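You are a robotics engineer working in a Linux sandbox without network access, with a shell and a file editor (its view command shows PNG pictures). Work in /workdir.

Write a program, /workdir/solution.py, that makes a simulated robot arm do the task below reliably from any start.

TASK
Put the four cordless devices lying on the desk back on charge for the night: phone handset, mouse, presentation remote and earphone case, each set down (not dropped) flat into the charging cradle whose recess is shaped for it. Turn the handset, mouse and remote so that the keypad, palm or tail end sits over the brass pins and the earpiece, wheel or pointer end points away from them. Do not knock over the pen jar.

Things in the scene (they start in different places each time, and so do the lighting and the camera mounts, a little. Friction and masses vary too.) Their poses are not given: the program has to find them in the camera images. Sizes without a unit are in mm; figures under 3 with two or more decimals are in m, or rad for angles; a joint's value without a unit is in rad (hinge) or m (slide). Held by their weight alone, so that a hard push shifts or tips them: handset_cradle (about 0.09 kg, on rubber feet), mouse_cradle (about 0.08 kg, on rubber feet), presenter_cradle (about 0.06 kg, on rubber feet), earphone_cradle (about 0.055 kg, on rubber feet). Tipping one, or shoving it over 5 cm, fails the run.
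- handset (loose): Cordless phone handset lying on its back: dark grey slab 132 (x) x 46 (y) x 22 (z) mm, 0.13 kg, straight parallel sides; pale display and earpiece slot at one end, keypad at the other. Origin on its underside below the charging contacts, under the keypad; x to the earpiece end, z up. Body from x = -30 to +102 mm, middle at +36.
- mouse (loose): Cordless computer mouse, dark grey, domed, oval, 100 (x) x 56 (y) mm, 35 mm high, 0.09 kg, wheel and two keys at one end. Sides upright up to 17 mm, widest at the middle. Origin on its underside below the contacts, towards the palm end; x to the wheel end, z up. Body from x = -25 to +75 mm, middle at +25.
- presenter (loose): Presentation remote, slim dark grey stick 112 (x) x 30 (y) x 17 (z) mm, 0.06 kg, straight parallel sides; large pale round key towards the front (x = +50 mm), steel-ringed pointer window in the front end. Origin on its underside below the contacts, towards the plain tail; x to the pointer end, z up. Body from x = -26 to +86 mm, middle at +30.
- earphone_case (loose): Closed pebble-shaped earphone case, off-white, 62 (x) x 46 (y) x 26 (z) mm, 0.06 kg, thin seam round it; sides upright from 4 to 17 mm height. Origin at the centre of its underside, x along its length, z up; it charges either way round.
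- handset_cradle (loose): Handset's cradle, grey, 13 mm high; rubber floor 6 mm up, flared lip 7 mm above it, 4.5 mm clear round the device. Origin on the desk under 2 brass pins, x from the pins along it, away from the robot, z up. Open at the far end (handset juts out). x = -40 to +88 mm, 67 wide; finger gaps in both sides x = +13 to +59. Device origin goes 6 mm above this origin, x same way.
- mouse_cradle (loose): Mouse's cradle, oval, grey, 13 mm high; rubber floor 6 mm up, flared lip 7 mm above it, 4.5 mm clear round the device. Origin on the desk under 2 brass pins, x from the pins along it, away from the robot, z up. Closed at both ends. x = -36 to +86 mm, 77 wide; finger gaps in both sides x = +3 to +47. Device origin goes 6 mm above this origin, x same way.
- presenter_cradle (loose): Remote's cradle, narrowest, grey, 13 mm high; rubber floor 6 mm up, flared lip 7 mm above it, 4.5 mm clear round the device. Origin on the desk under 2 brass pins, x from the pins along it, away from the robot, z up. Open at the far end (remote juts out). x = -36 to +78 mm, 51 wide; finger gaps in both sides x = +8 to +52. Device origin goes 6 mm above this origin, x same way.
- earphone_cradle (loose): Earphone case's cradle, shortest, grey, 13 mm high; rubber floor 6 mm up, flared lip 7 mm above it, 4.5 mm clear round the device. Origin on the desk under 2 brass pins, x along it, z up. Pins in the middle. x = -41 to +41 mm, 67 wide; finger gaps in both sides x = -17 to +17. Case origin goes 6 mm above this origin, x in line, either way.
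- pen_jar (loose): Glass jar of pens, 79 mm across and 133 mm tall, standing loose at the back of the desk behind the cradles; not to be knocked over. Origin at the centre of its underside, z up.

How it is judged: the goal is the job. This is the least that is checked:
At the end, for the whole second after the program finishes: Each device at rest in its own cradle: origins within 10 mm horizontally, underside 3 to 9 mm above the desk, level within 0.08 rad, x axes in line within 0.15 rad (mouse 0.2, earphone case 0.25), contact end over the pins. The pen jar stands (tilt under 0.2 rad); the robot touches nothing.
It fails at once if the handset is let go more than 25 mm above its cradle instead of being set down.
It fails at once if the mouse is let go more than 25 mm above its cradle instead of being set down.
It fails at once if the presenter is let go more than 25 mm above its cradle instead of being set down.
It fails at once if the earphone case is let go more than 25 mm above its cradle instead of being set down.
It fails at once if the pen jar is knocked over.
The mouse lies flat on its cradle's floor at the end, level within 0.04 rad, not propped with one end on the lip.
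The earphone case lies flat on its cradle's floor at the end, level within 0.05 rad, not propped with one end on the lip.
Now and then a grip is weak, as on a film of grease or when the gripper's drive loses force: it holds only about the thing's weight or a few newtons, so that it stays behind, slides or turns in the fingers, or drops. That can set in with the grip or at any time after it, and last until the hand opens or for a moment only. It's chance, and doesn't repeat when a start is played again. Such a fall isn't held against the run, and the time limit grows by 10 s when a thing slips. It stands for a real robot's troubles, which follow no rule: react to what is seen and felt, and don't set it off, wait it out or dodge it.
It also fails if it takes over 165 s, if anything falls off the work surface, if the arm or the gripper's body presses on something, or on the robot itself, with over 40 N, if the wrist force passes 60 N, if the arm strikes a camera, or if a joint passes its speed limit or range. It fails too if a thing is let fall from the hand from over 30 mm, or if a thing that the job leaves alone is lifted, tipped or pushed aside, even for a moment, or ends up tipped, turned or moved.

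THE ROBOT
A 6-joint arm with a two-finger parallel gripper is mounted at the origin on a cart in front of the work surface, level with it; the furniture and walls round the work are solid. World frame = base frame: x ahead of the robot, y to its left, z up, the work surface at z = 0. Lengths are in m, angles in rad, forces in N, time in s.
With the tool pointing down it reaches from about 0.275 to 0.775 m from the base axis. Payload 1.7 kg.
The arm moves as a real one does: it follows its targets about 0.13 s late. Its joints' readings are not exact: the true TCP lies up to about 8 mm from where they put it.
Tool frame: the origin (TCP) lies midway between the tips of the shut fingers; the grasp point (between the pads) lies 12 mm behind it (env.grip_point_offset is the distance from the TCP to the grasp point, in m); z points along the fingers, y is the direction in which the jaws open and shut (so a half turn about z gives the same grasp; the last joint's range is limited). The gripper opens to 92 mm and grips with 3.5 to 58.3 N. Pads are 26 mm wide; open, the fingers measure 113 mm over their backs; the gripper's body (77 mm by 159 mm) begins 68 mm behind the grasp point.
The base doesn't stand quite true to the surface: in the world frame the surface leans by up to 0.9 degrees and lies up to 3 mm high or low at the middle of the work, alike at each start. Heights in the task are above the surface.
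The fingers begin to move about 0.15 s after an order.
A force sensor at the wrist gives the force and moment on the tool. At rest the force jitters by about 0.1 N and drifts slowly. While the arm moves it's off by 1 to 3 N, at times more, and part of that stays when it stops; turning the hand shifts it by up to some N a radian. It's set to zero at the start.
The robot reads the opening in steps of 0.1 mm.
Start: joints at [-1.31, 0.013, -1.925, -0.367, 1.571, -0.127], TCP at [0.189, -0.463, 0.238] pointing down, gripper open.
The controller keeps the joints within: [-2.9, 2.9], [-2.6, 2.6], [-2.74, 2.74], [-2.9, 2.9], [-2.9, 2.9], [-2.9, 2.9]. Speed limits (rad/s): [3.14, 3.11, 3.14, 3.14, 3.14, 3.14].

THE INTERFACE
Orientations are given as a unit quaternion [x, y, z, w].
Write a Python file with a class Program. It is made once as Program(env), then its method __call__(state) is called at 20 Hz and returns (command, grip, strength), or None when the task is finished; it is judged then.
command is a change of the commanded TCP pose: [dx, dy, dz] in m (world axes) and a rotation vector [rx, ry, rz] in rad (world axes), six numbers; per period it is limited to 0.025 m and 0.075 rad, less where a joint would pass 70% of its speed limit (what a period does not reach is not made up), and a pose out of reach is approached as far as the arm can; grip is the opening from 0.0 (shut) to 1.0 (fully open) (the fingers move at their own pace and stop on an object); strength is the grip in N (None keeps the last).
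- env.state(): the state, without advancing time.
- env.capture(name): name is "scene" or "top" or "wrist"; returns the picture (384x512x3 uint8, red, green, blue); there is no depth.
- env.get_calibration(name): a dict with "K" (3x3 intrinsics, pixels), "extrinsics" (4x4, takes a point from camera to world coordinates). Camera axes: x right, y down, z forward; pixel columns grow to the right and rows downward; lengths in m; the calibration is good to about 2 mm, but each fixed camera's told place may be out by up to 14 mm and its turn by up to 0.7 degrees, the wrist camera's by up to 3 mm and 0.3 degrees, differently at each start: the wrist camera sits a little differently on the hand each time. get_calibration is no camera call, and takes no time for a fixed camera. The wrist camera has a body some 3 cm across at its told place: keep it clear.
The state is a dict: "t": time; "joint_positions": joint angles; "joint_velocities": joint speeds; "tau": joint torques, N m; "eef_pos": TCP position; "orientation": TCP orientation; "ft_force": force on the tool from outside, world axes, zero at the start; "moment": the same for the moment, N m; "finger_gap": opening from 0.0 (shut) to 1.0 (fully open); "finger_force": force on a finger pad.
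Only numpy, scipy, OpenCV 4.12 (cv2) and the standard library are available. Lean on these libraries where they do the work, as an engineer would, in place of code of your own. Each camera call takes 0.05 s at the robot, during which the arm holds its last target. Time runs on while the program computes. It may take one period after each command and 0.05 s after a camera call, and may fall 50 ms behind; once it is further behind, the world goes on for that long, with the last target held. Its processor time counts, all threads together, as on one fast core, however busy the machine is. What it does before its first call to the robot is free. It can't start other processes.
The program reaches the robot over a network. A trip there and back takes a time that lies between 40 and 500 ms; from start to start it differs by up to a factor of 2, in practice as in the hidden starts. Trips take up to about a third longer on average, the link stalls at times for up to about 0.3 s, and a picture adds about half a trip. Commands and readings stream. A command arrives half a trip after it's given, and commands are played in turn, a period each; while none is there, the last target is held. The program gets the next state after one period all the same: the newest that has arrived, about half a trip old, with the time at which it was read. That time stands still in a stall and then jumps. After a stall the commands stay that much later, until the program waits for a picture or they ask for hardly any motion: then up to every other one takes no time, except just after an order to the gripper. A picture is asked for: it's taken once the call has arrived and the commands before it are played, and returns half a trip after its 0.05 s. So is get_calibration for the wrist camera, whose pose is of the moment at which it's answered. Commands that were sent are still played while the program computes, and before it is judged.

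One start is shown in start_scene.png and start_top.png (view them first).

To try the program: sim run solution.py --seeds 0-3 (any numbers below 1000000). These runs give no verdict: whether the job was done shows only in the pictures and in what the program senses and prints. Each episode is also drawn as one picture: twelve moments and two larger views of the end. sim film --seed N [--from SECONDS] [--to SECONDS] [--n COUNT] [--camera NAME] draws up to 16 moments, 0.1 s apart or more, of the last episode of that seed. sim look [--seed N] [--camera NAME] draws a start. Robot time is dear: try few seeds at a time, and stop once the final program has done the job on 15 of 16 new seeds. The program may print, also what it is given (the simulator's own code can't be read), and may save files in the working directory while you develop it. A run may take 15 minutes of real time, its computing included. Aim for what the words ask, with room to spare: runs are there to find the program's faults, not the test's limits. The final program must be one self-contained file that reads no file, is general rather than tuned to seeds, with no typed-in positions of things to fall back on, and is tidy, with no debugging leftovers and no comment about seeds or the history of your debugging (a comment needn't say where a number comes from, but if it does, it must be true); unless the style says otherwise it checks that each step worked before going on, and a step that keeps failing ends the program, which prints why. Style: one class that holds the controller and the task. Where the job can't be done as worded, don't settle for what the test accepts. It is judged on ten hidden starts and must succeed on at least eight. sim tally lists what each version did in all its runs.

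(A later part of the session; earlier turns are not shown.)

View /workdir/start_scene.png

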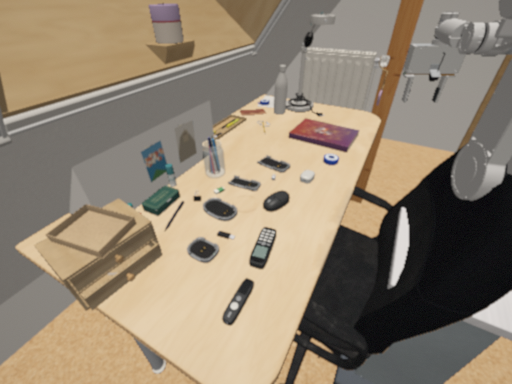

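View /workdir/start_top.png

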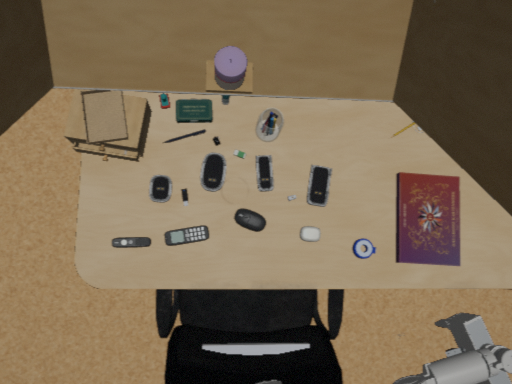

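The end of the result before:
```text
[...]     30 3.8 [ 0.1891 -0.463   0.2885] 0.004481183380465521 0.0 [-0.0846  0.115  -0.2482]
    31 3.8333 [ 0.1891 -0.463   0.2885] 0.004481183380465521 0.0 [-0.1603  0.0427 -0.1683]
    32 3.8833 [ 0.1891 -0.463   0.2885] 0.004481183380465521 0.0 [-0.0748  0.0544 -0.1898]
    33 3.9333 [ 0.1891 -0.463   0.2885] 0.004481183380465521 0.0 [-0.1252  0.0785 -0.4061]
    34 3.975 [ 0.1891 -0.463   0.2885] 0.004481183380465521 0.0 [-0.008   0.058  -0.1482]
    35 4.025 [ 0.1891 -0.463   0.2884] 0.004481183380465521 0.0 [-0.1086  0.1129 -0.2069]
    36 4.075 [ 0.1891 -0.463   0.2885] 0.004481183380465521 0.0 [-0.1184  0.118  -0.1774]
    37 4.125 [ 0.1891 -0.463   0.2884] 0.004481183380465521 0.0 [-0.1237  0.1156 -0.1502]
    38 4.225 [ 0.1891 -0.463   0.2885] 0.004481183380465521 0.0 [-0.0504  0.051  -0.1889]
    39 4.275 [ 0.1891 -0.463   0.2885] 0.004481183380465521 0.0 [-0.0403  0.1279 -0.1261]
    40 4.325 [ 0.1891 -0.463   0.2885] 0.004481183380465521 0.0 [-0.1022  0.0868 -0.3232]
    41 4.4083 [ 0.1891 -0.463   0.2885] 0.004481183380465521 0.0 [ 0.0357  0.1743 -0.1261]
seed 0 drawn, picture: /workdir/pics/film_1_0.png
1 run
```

```bash
cd /workdir; python3 -c "
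import pickle,numpy as np,cv2
from scipy.spatial.transform import Rotation as R
np.set_printoptions(precision=4,suppress=True)
o=pickle.load(open('d/p0.pkl','rb'))
st=o['state'];T=np.eye(4);T[:3,:3]=R.from_quat(st['orientation']).as_matrix();T[:3,3]=st['eef_pos']
print(T);print(np.linalg.inv(T)@o['wrist'][1]['extrinsics'])
im,c=o['top'];K=c['K'];E=c['extrinsics']
r=0.001
xs=np.arange(0.95,0.15,-r);ys=np.arange(0.6,-0.6,-r)
X,Y=np.meshgrid(xs,ys,indexing='ij')
P=np.stack([X,Y,0*X+0.01],-1);Pc=(P-E[:3,3])@E[:3,:3];uv=Pc@K.T;uv=(uv[...,:2]/uv[...,2:]).astype('f')
o=cv2.remap(im,uv[...,0],uv[...,1],cv2.INTER_CUBIC)[...,::-1].copy()
for x in np.arange(.2,.95,.1): cv2.putText(o,'%.1f'%x,(0,int((.95-x)/r)),0,.5,(0,0,255))
for y in np.arange(-.5,.6,.1): cv2.putText(o,'%.1f'%y,(int((.6-y)/r),20),0,.5,(0,0,255))
cv2.imwrite('m.png',o)
"
```

View /workdir/m.png

```text
[[ 0.3782 -0.9257 -0.0003  0.189 ]
 [-0.9257 -0.3782  0.0013 -0.4626]
 [-0.0013 -0.0002 -1.      0.2379]
 [ 0.      0.      0.      1.    ]]
[[-0.0002 -0.9604 -0.2785  0.0779]
 [ 1.     -0.0003  0.0003 -0.0008]
 [-0.0003 -0.2785  0.9604 -0.1623]
 [ 0.      0.      0.      1.    ]]
```

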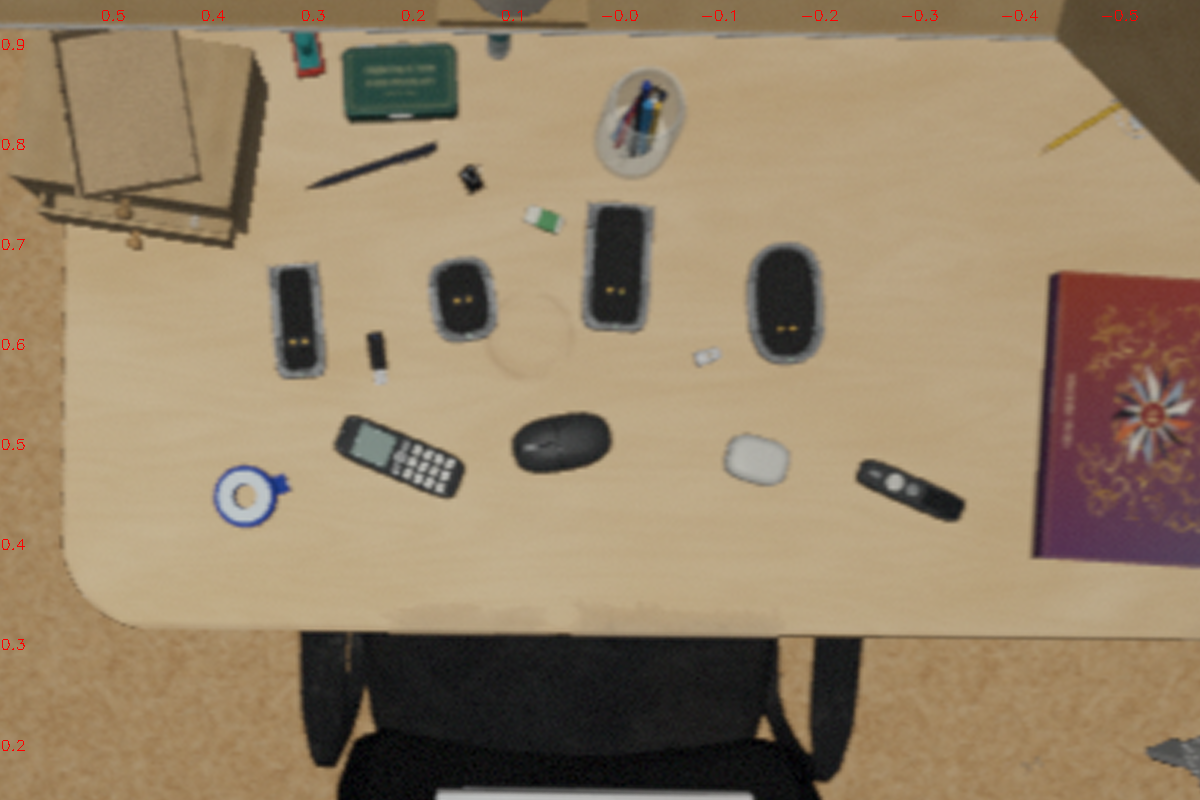

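```bash
cd /workdir; cat > base.txt <<'E'
import numpy as np, cv2, pickle
from scipy.spatial.transform import Rotation as Rot
np.set_printoptions(precision=4,suppress=True,linewidth=150)
def down(yaw):
    c,s=np.cos(yaw),np.sin(yaw)
    return Rot.from_matrix([[c,s,0],[s,-c,0],[0,0,-1]])
class Program:
    def __init__(s,env):
        s.env=env; s.st=env.state(); s.p=s.st['eef_pos'].copy(); s.R=Rot.from_quat(s.st['orientation']); s.g=1.0; s.f=20; s.gen=s.run(); s.log=[]; s.tr=[]
    def __call__(s,st):
        s.st=st; s.tr.append((st,s.p.copy(),s.g))
        try: c=next(s.gen)
        except StopIteration:
            pickle.dump((s.log,s.tr),open(OUT,'wb')); return None
        return c,s.g,s.f
    def wait(s,n):
        for i in range(n): yield np.zeros(6)
    def move(s,p,yaw,v=0.25):
        p=np.array(p,float); d=p-s.p; rv=(down(yaw)*s.R.inv()).as_rotvec()
        n=int(max(np.linalg.norm(d)/v*1.57,np.linalg.norm(rv)/1.2*1.57,0.4)*20)+1
        u=np.diff(0.5-0.5*np.cos(np.linspace(0,np.pi,n+1)))
        for k in u:
            s.p=s.p+d*k; s.R=Rot.from_rotvec(rv*k)*s.R
            yield np.r_[d*k,rv*k]
    def snap(s,tag,cal=False):
        yield from s.wait(8)
        im=s.env.capture('wrist'); st=s.env.state()
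        c=s.env.get_calibration('wrist') if cal else None
        s.log.append((tag,im,st,c,s.p.copy()))
        print(tag,round(st['t'],2),st['eef_pos']-s.p,st['joint_positions'],st['ft_force'],st['finger_gap']*92,st['finger_force'])
E
cp base.txt probe1.py; cat >> probe1.py <<'E'
    def run(s):
        s.log.append(('top',s.env.capture('top'),s.st,s.env.get_calibration('top'),None))
        yield from s.snap('start',True)
        yield from s.move([.42,-.29,.2],0)
        dev=[('pres',.453,-.29,np.radians(68)),('ear',.486,-.137,np.radians(75)),('mouse',.502,.058,np.radians(98)),('hand',.488,.22,np.radians(68))]
        for n,x,y,a in dev:
            for z in (.13,.07):
                yield from s.move([x,y,z],a); yield from s.snap(n+str(z),z>.1 and n in('pres','hand'))
        yield from s.move([.55,.3,.13],0)
        for n,x,y in [('cp',.625,.322),('ce',.645,.157),('ch',.677,.002),('cm',.642,-.166)]:
            for z in (.13,.06):
                yield from s.move([x-.01,y,z],0); yield from s.snap(n+str(z),z>.1 and n in('cp','cm'))
        s.log.append(('scene',s.env.capture('scene'),s.st,s.env.get_calibration('scene'),None))
        s.g=0
        yield from s.move([.56,-.25,.06],0); yield from s.snap('shut')
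        yield from s.move([.56,-.25,.014],0); yield from s.wait(15)
        f0=s.st['ft_force'][2]
        for i in range(200):
            if s.st['ft_force'][2]-f0>5: break
            s.p[2]-=.00015; yield np.array([0,0,-.00015,0,0,0])
        yield from s.wait(15)
        yield from s.snap('touch')
        yield from s.move([.56,-.25,.06],0)
OUT='d/p1.pkl'
E
sim run probe1.py --seeds 0; python3 -c "
import pickle,numpy as np,cv2
from scipy.spatial.transform import Rotation as R
np.set_printoptions(precision=4,suppress=True)
log,tr=pickle.load(open('d/p1.pkl','rb'))
for tag,im,st,c,p in log[1:]:
    if c and tag!='scene':
        T=np.eye(4);T[:3,:3]=R.from_quat(st['orientation']).as_matrix();T[:3,3]=st['eef_pos']
        print(tag,(np.linalg.inv(T)@c['extrinsics'])[:3].ravel())
ims=[l[1][...,::-1] for l in log[2:]]
cv2.imwrite('m.png',np.vstack([np.hstack(ims[0:8:2][:2]+ims[1:8:2][:2]),np.hstack(ims[0:8:2][2:]+ims[1:8:2][2:])]))
cv2.imwrite('m2.png',np.vstack([np.hstack(ims[8:16:2]),np.hstack(ims[9:16:2]),np.hstack(ims[16:19]+ims[18:19])]))
for st,p,g in tr[-75:-15]: print(round(st['t'],2),p[2].round(5),st['eef_pos'],st['ft_force'])
"
```

View /workdir/m.png

View /workdir/m2.png

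```text
seed 0: ran (53.58 s)
  peaks (forces smoothed over 0.04 s; joint_speed as a share of its limit): {'wrist_N': 46.94, 'joint_speed': 0.39}
  printed:
    start 1.55 [ 0.  0. -0.] [-1.3098  0.0133 -1.926  -0.3671  1.5709 -0.1268] [ 0.0572 -0.0444 -0.0408] 92.03902545138132 0.0
    pres0.13 6.52 [ 0.0001 -0.0003  0.0006] [-0.688   0.3151 -1.9686 -0.7129  1.572  -1.8749] [-0.6414 -0.7884 -0.0034] 92.03902545138132 0.0
    pres0.07 8.5 [ 0.0001 -0.0002  0.0001] [-0.688   0.4672 -2.0112 -0.9069  1.572  -1.8748] [-0.4783 -0.8012  0.1043] 92.03902545138132 0.0
    ear0.13 10.63 [-0.0001 -0.0003  0.0003] [-0.4015  0.2276 -2.0885 -0.745   1.572  -1.7101] [-0.5282 -1.0326  0.0859] 92.03902545138132 0.0
    ear0.07 12.21 [ 0.0005 -0.0003  0.0013] [-0.401   0.3933 -2.1334 -0.9574  1.5719 -1.7102] [-0.6016 -0.9286  0.1264] 92.03902545138132 0.0
    mouse0.13 14.62 [ 0.     -0.0003  0.0004] [-0.0116  0.2286 -2.0871 -0.7447  1.5719 -1.7217] [-0.3968 -1.2823 -0.1113] 92.03902545138132 0.0
    mouse0.07 16.06 [ 0.0006 -0.0002  0.0016] [-0.0113  0.3933 -2.1322 -0.9569  1.5719 -1.7218] [-0.1649 -1.0532  0.0833] 92.03902545138132 0.0
    hand0.13 18.26 [-0.0001 -0.0003  0.0001] [ 0.3041  0.3083 -1.9805 -0.7183  1.572  -0.8826] [-0.5916 -0.9328  0.0011] 92.03902545138132 0.0
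    hand0.07 20.23 [0.0005 0.     0.0016] [ 0.3046  0.4584 -2.0227 -0.9132  1.5715 -0.8824] [-0.64   -0.8388  0.0483] 92.03902545138132 0.0
    cp0.13 23.35 [-0.0011 -0.0001 -0.0019] [ 0.3917  0.7347 -1.3027 -0.4638  1.5703  0.3915] [-0.5827  0.0804  0.0701] 92.03902545138132 0.0
    cp0.06 25.38 [0.0009 0.0001 0.0024] [ 0.3909  0.8492 -1.3426 -0.625   1.5701  0.391 ] [-0.7057 -0.0599 -0.007 ] 92.03902545138132 0.0
    ce0.13 27.75 [-0.      0.      0.0003] [ 0.1457  0.6198 -1.4954 -0.5452  1.5705  0.1453] [-0.6101  0.014   0.0087] 92.03902545138132 0.0
    ce0.06 29.32 [-0.0001 -0.0004  0.0008] [ 0.1451  0.7493 -1.5388 -0.7184  1.5704  0.1453] [-0.5244 -0.2852  0.3127] 92.03902545138132 0.0
    ch0.13 31.36 [-0.0001 -0.0001  0.0002] [-0.092   0.6552 -1.4353 -0.5205  1.5707 -0.0923] [-0.5268  0.0076  0.1453] 92.03902545138132 0.0
    ch0.06 32.97 [ 0.0001 -0.0003  0.0004] [-0.0924  0.7822 -1.4773 -0.6897  1.5707 -0.0923] [-0.6667 -0.151   0.2472] 92.03902545138132 0.0
    cm0.13 35.27 [ 0.0001 -0.      0.0003] [-0.3538  0.618  -1.4982 -0.5463  1.5709 -0.3542] [-0.627  -0.0328 -0.0166] 92.03902545138132 0.0
    cm0.06 37.38 [ 0.0002 -0.0004  0.0009] [-0.3544  0.7486 -1.5402 -0.7197  1.5711 -0.3542] [-0.4808 -0.3314  0.2605] 92.03902545138132 0.0
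    shut 39.85 [0.0003 0.0001 0.0004] [-0.5229  0.6566 -1.7162 -0.8031  1.5711 -0.5235] [-0.4686 -0.0489  0.1814] 0.4122688710028279 0.0
    touch 51.4 [ 0.0002 -0.0003  0.0023] [-0.5236  0.8296 -1.7095 -0.9703  1.5711 -0.5237] [-31.0112  15.4595  32.4181] 0.5153360887535349 16.118084179615835
seed 0 drawn, picture: /workdir/pics/film_2_0.png
1 run
start [-0.0002 -0.9604 -0.2786  0.0779  1.     -0.0003  0.0003 -0.0008 -0.0004
 -0.2786  0.9604 -0.1623]
pres0.13 [-0.0001 -0.9604 -0.2785  0.0779  1.     -0.0002  0.0002 -0.0008 -0.0002
 -0.2785  0.9604 -0.1623]
hand0.13 [-0.0003 -0.9605 -0.2784  0.0779  1.     -0.0005  0.0007 -0.0008 -0.0008
 -0.2784  0.9605 -0.1626]
cp0.13 [-0.0005 -0.9614 -0.2752  0.0784  1.     -0.0002 -0.0011 -0.0005  0.001
 -0.2752  0.9614 -0.1648]
cm0.13 [-0.0001 -0.9605 -0.2784  0.0779  1.     -0.0002  0.0001 -0.0009 -0.0002
 -0.2784  0.9605 -0.1623]
47.48 -0.0052 [ 0.5601 -0.2502 -0.0029] [-0.7363 -0.1446  0.2917]
47.52 -0.00535 [ 0.56   -0.2502 -0.0031] [-0.5843 -0.0284  0.0559]
47.58 -0.0055 [ 0.5601 -0.2503 -0.0032] [-0.6476 -0.1274  0.2867]
47.61 -0.00565 [ 0.5601 -0.2503 -0.0033] [-0.7988 -0.0661  0.1288]
47.62 -0.0058 [ 0.56   -0.2503 -0.0033] [-0.6525 -0.2125  0.2119]
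47.67 -0.00595 [ 0.5601 -0.2502 -0.0035] [-0.6347 -0.1994  0.169 ]
47.72 -0.0061 [ 0.56   -0.2503 -0.0036] [-0.6892 -0.0023  0.3019]
47.77 -0.00625 [ 0.56   -0.2502 -0.0038] [-0.6858 -0.0844  0.2204]
47.78 -0.0064 [ 0.56   -0.2502 -0.0038] [-0.6232 -0.1162  0.1507]
47.79 -0.00655 [ 0.5601 -0.2503 -0.0038] [-0.682  -0.1075  0.1907]
47.84 -0.0067 [ 0.5601 -0.2503 -0.004 ] [-0.6024 -0.0087  0.2348]
47.89 -0.00685 [ 0.56   -0.2502 -0.0042] [-0.3481 -0.071   0.233 ]
47.94 -0.007 [ 0.56   -0.2502 -0.0043] [-0.5015 -0.0906  0.3342]
48.07 -0.00715 [ 0.5601 -0.2502 -0.0047] [-0.4746 -0.1241  0.158 ]
48.12 -0.0073 [ 0.56   -0.2503 -0.0048] [-0.6795 -0.0878  0.225 ]
48.23 -0.00745 [ 0.56   -0.2503 -0.0052] [-0.7128 -0.2565  0.1396]
48.27 -0.0076 [ 0.5601 -0.2503 -0.0052] [-0.7548 -0.2823  0.2548]
48.33 -0.00775 [ 0.56   -0.2503 -0.0055] [-0.7356 -0.222   0.2992]
48.37 -0.0079 [ 0.56   -0.2503 -0.0056] [-0.6392 -0.1099  0.2159]
48.42 -0.00805 [ 0.56   -0.2503 -0.0057] [-0.5448 -0.1502  0.2146]
48.47 -0.0082 [ 0.56   -0.2503 -0.0059] [-0.4913 -0.0747  0.1896]
48.52 -0.00835 [ 0.56   -0.2502 -0.0061] [-0.6596 -0.1838  0.2482]
48.58 -0.0085 [ 0.56   -0.2503 -0.0062] [-0.6358 -0.2546  0.3255]
48.62 -0.00865 [ 0.5601 -0.2503 -0.0063] [-0.5746 -0.2898  0.2997]
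48.67 -0.0088 [ 0.56   -0.2503 -0.0065] [-0.4747 -0.244   0.2892]
48.72 -0.00895 [ 0.56   -0.2503 -0.0067] [-0.6593 -0.2851  0.2401]
48.77 -0.0091 [ 0.56   -0.2503 -0.0068] [-0.6224 -0.1193  0.1853]
48.82 -0.00925 [ 0.56   -0.2503 -0.0069] [-0.5517 -0.1426  0.2038]
48.87 -0.0094 [ 0.56   -0.2503 -0.0071] [-0.4701 -0.1601  0.3662]
48.93 -0.00955 [ 0.56   -0.2503 -0.0073] [-0.4503 -0.089   0.3476]
48.98 -0.0097 [ 0.5601 -0.2503 -0.0074] [-0.4197 -0.13    0.2169]
49.03 -0.00985 [ 0.56   -0.2503 -0.0076] [-0.514  -0.1104  0.3809]
49.05 -0.01 [ 0.56   -0.2503 -0.0076] [-0.4766 -0.1168  0.2273]
49.05 -0.01015 [ 0.56   -0.2503 -0.0076] [-0.4766 -0.1168  0.2273]
49.05 -0.0103 [ 0.56   -0.2503 -0.0076] [-0.4766 -0.1168  0.2273]
49.09 -0.01045 [ 0.56   -0.2503 -0.0078] [-0.6022 -0.1281  0.3614]
49.14 -0.0106 [ 0.56   -0.2503 -0.0079] [-0.8366  0.0946  0.3405]
49.19 -0.01075 [ 0.56   -0.2503 -0.0081] [-0.7448  0.0404  0.2791]
49.38 -0.0109 [ 0.56   -0.2503 -0.0086] [-0.5182 -0.0743  0.3994]
49.42 -0.01105 [ 0.56   -0.2503 -0.0087] [-0.6487 -0.1346  0.3754]
49.48 -0.0112 [ 0.56   -0.2503 -0.0089] [-0.5425 -0.1451  0.2199]
49.52 -0.01135 [ 0.5601 -0.2503 -0.009 ] [-0.7096 -0.0584  0.8693]
49.58 -0.0115 [ 0.5601 -0.2503 -0.0091] [-5.0707  2.2     5.6898]
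49.6 -0.0115 [ 0.5601 -0.2503 -0.0091] [-6.0145  2.8042  6.7237]
49.65 -0.0115 [ 0.5601 -0.2503 -0.0091] [-7.3235  3.5008  7.8187]
49.7 -0.0115 [ 0.5601 -0.2503 -0.0091] [-9.8501  4.5878 10.7887]
49.75 -0.0115 [ 0.5601 -0.2503 -0.0092] [-12.2841   5.7694  13.3384]
49.78 -0.0115 [ 0.5601 -0.2503 -0.0092] [-13.8356   6.6674  14.7852]
49.83 -0.0115 [ 0.5601 -0.2503 -0.0092] [-16.0853   7.7764  17.2231]
49.88 -0.0115 [ 0.5601 -0.2503 -0.0092] [-18.495    8.9812  19.8724]
49.93 -0.0115 [ 0.5601 -0.2503 -0.0091] [-20.8941  10.2119  22.1585]
50.0 -0.0115 [ 0.5601 -0.2503 -0.0092] [-24.0156  11.7252  25.4552]
50.05 -0.0115 [ 0.5602 -0.2503 -0.0092] [-26.3322  13.1357  27.8679]
50.1 -0.0115 [ 0.5602 -0.2503 -0.0092] [-28.745   14.2398  30.4106]
50.14 -0.0115 [ 0.5602 -0.2504 -0.0092] [-30.4743  14.9948  32.1379]
50.19 -0.0115 [ 0.5602 -0.2504 -0.0092] [-30.828   15.4958  32.4762]
50.24 -0.0115 [ 0.5602 -0.2504 -0.0092] [-31.0446  15.5832  32.3658]
50.29 -0.0115 [ 0.5602 -0.2504 -0.0092] [-30.8358  15.4994  32.4099]
50.35 -0.0115 [ 0.5601 -0.2503 -0.0092] [-30.9169  15.6003  32.5532]
50.4 -0.0115 [ 0.5601 -0.2503 -0.0092] [-30.8606  15.6644  32.3726]
```

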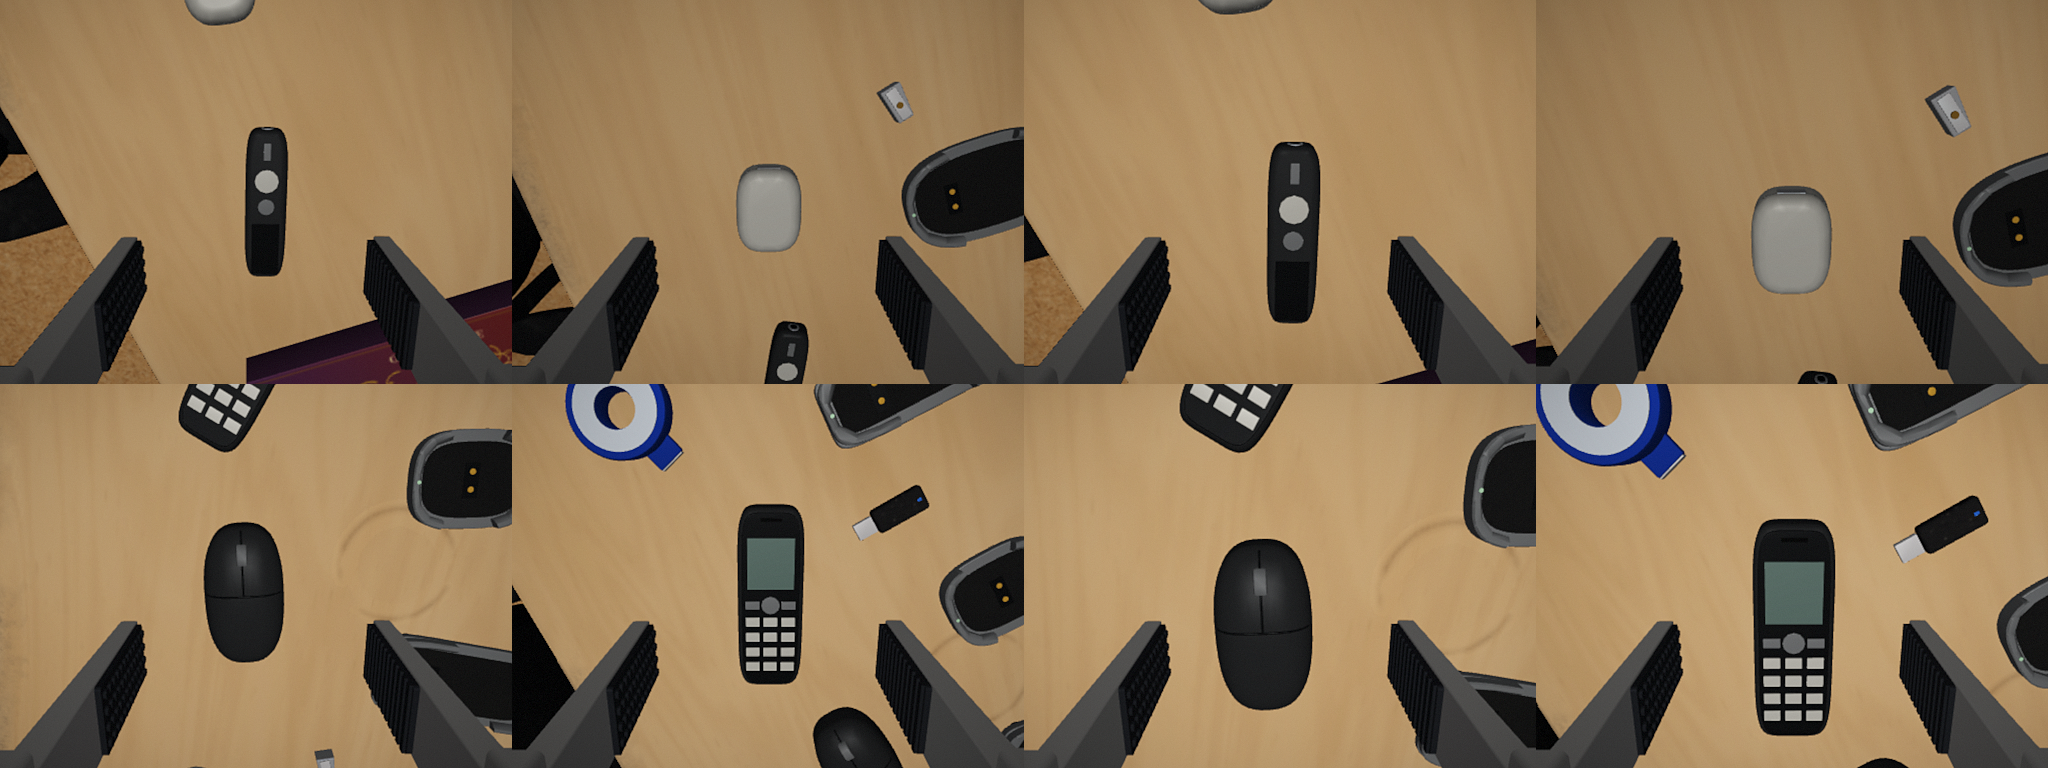

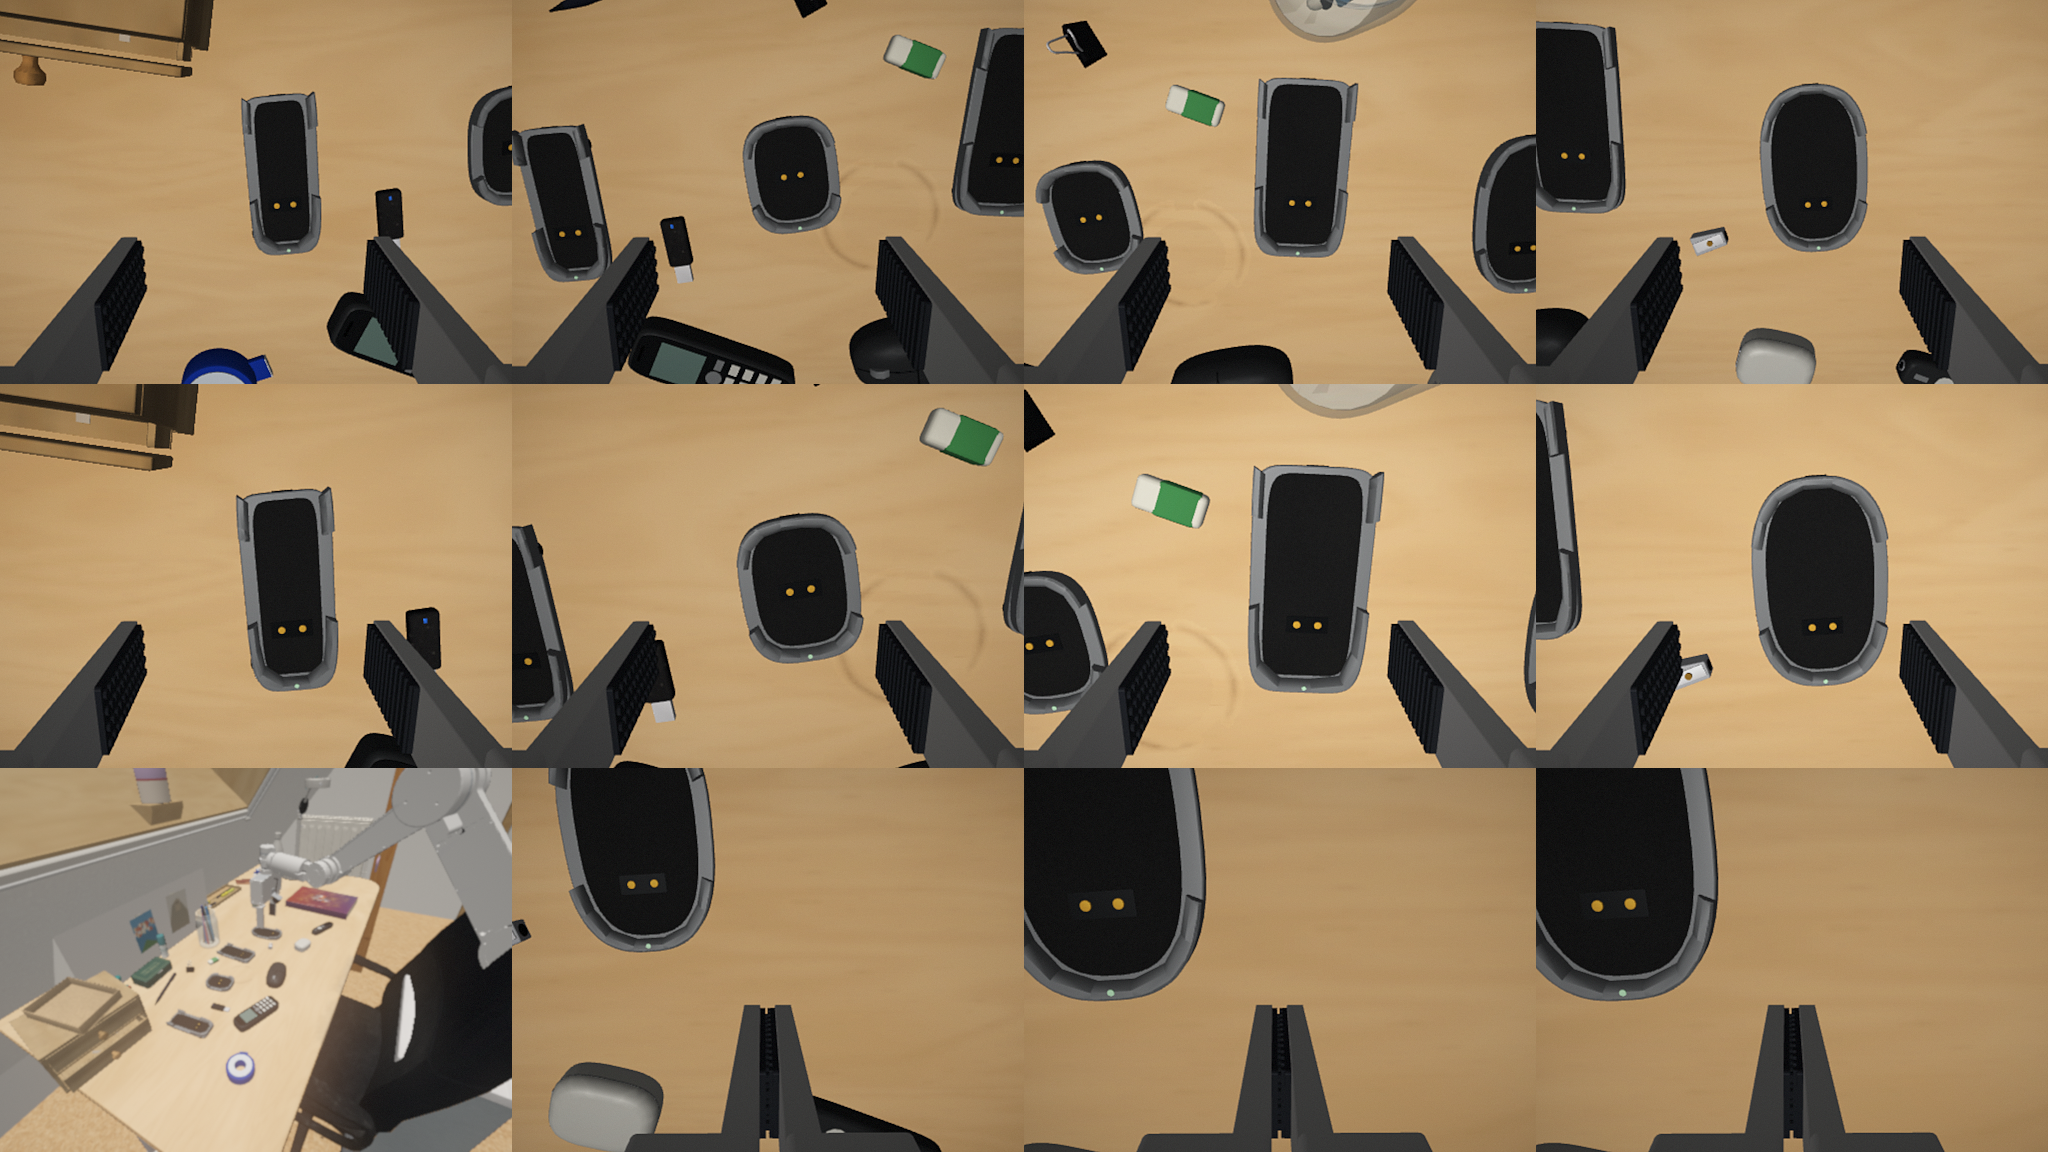

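```bash
cd /workdir; cat > ld.py <<'E'
import pickle,numpy as np,cv2
from scipy.spatial.transform import Rotation as R
np.set_printoptions(precision=4,suppress=True,linewidth=160)
def TT(st):
    T=np.eye(4);T[:3,:3]=R.from_quat(st['orientation']).as_matrix();T[:3,3]=st['eef_pos'];return T
def load(f):
    log,tr=pickle.load(open(f,'rb'))
    s=log[1];HE=np.linalg.inv(TT(s[2]))@s[3]['extrinsics'];K=s[3]['K']
    return {l[0]:(l[1],TT(l[2]),l[2]) for l in log},HE,K
E
python3 -c "
from ld import *
V,HE,K=load('d/p1.pkl')
def pins(im):
    f=im.astype(float);m=((f[...,0]-f[...,2])>70)&(f[...,2]<0.42*f[...,0])
    n,l,s,c=cv2.connectedComponentsWithStats(m.astype('uint8'));return [(c[i],s[i,4]) for i in range(1,n) if 10<s[i,4]<200]
for n in ['cp','ce','ch','cm']:
    vs=[n+'0.13',n+'0.06']+(['shut','touch'] if n=='cm' else [])
    obs=[]
    for v in vs:
        p=pins(V[v][0]);p=sorted(p,key=lambda a:abs(a[0][0]-(270 if v[0]=='c' else 100)))[:2];p.sort(key=lambda a:a[0][0]);obs.append(p);print(v,p)
    for j in range(2):
        A=[];b=[]
        for v,o in zip(vs,obs):
            E=V[v][1]@HE;d=E[:3,:3]@np.linalg.solve(K,[*o[j][0],1]);d/=np.linalg.norm(d);M=np.eye(3)-np.outer(d,d);A.append(M);b.append(M@E[:3,3])
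        A=np.vstack(A);b=np.hstack(b);x=np.linalg.lstsq(A,b)[0];print(n,x,(A@x-b)*1000)
cr=[cv2.resize(V[t][0][90:370,180:360,::-1],None,fx=2.7,fy=2.7,interpolation=cv2.INTER_CUBIC) for t in ['pres0.07','ear0.07','mouse0.07','hand0.07']]
cr2=[cv2.resize(V[t][0][60:340,190:370,::-1],None,fx=2.7,fy=2.7,interpolation=cv2.INTER_CUBIC) for t in ['cp0.06','ce0.06','ch0.06','cm0.06']]
o=np.vstack([np.hstack(cr),np.hstack(cr2)]);cv2.imwrite('m.png',(255*(o/255.)**.6).astype('uint8'))
a=V['ear0.13'][0][220:384,:,::-1];b=V['touch'][0][220:384,:,::-1]
cv2.imwrite('m2.png',cv2.resize((255*(np.vstack([a,b])/255.)**.6).astype('uint8'),None,fx=3.5,fy=3.5,interpolation=cv2.INTER_CUBIC))
"
```

View /workdir/m.png

View /workdir/m2.png

```text
cp0.13 [(array([276.3667, 205.6333]), np.int32(30)), (array([292.5926, 204.0741]), np.int32(27))]
cp0.06 [(array([281.5, 246. ]), np.int32(44)), (array([302.1163, 244.1163]), np.int32(43))]
cp [ 0.5935  0.3051 -0.0011] [-0.0671  0.5606 -0.0128  0.0671 -0.5606  0.0128]
cp [ 0.5943  0.2931 -0.002 ] [-0.1168  0.4815 -0.011   0.1168 -0.4815  0.011 ]
ce0.13 [(array([271.5   , 176.7857]), np.int32(28)), (array([288. , 174.5]), np.int32(30))]
ce0.06 [(array([277.4286, 207.6735]), np.int32(49)), (array([298.6042, 204.4583]), np.int32(48))]
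ce [0.6368 0.1434 0.0004] [ 0.0566 -0.2867 -0.0008 -0.0566  0.2867  0.0008]
ce [ 0.6382  0.1315 -0.0008] [ 0.1068 -0.2913 -0.0012 -0.1068  0.2913  0.0012]
ch0.13 [(array([267.5484, 202.4194]), np.int32(31)), (array([283.6071, 203.1786]), np.int32(28))]
ch0.06 [(array([272.2917, 240.5   ]), np.int32(48)), (array([293.3696, 241.1087]), np.int32(46))]
ch [ 0.6493 -0.009   0.0003] [ 0.0289 -0.2265 -0.0005 -0.0289  0.2265  0.0005]
ch [ 0.6486 -0.021  -0.0003] [ 0.1022 -0.3859 -0.0027 -0.1022  0.3859  0.0027]
cm0.13 [(array([271.5   , 204.3333]), np.int32(30)), (array([287.7857, 203.5   ]), np.int32(28))]
cm0.06 [(array([275.9286, 243.1905]), np.int32(42)), (array([296.5, 242. ]), np.int32(44))]
shut [(array([118.8148, 116.4074]), np.int32(54)), (array([141.6923, 114.8654]), np.int32(52))]
touch [(array([ 60.972 , 137.5421]), np.int32(107)), (array([ 93.8491, 135.3962]), np.int32(106))]
cm [ 0.613  -0.1795  0.0007] [-0.0573  0.1026  0.0139  0.1684 -0.114  -0.0663 -0.0145 -0.2104 -0.0644 -0.0967  0.2218  0.1168]
cm [ 0.6136 -0.1914  0.0004] [ 0.0515  0.1138 -0.0273  0.2307 -0.2284 -0.0735 -0.1168 -0.1613 -0.0291 -0.1654  0.2758  0.1299]
```

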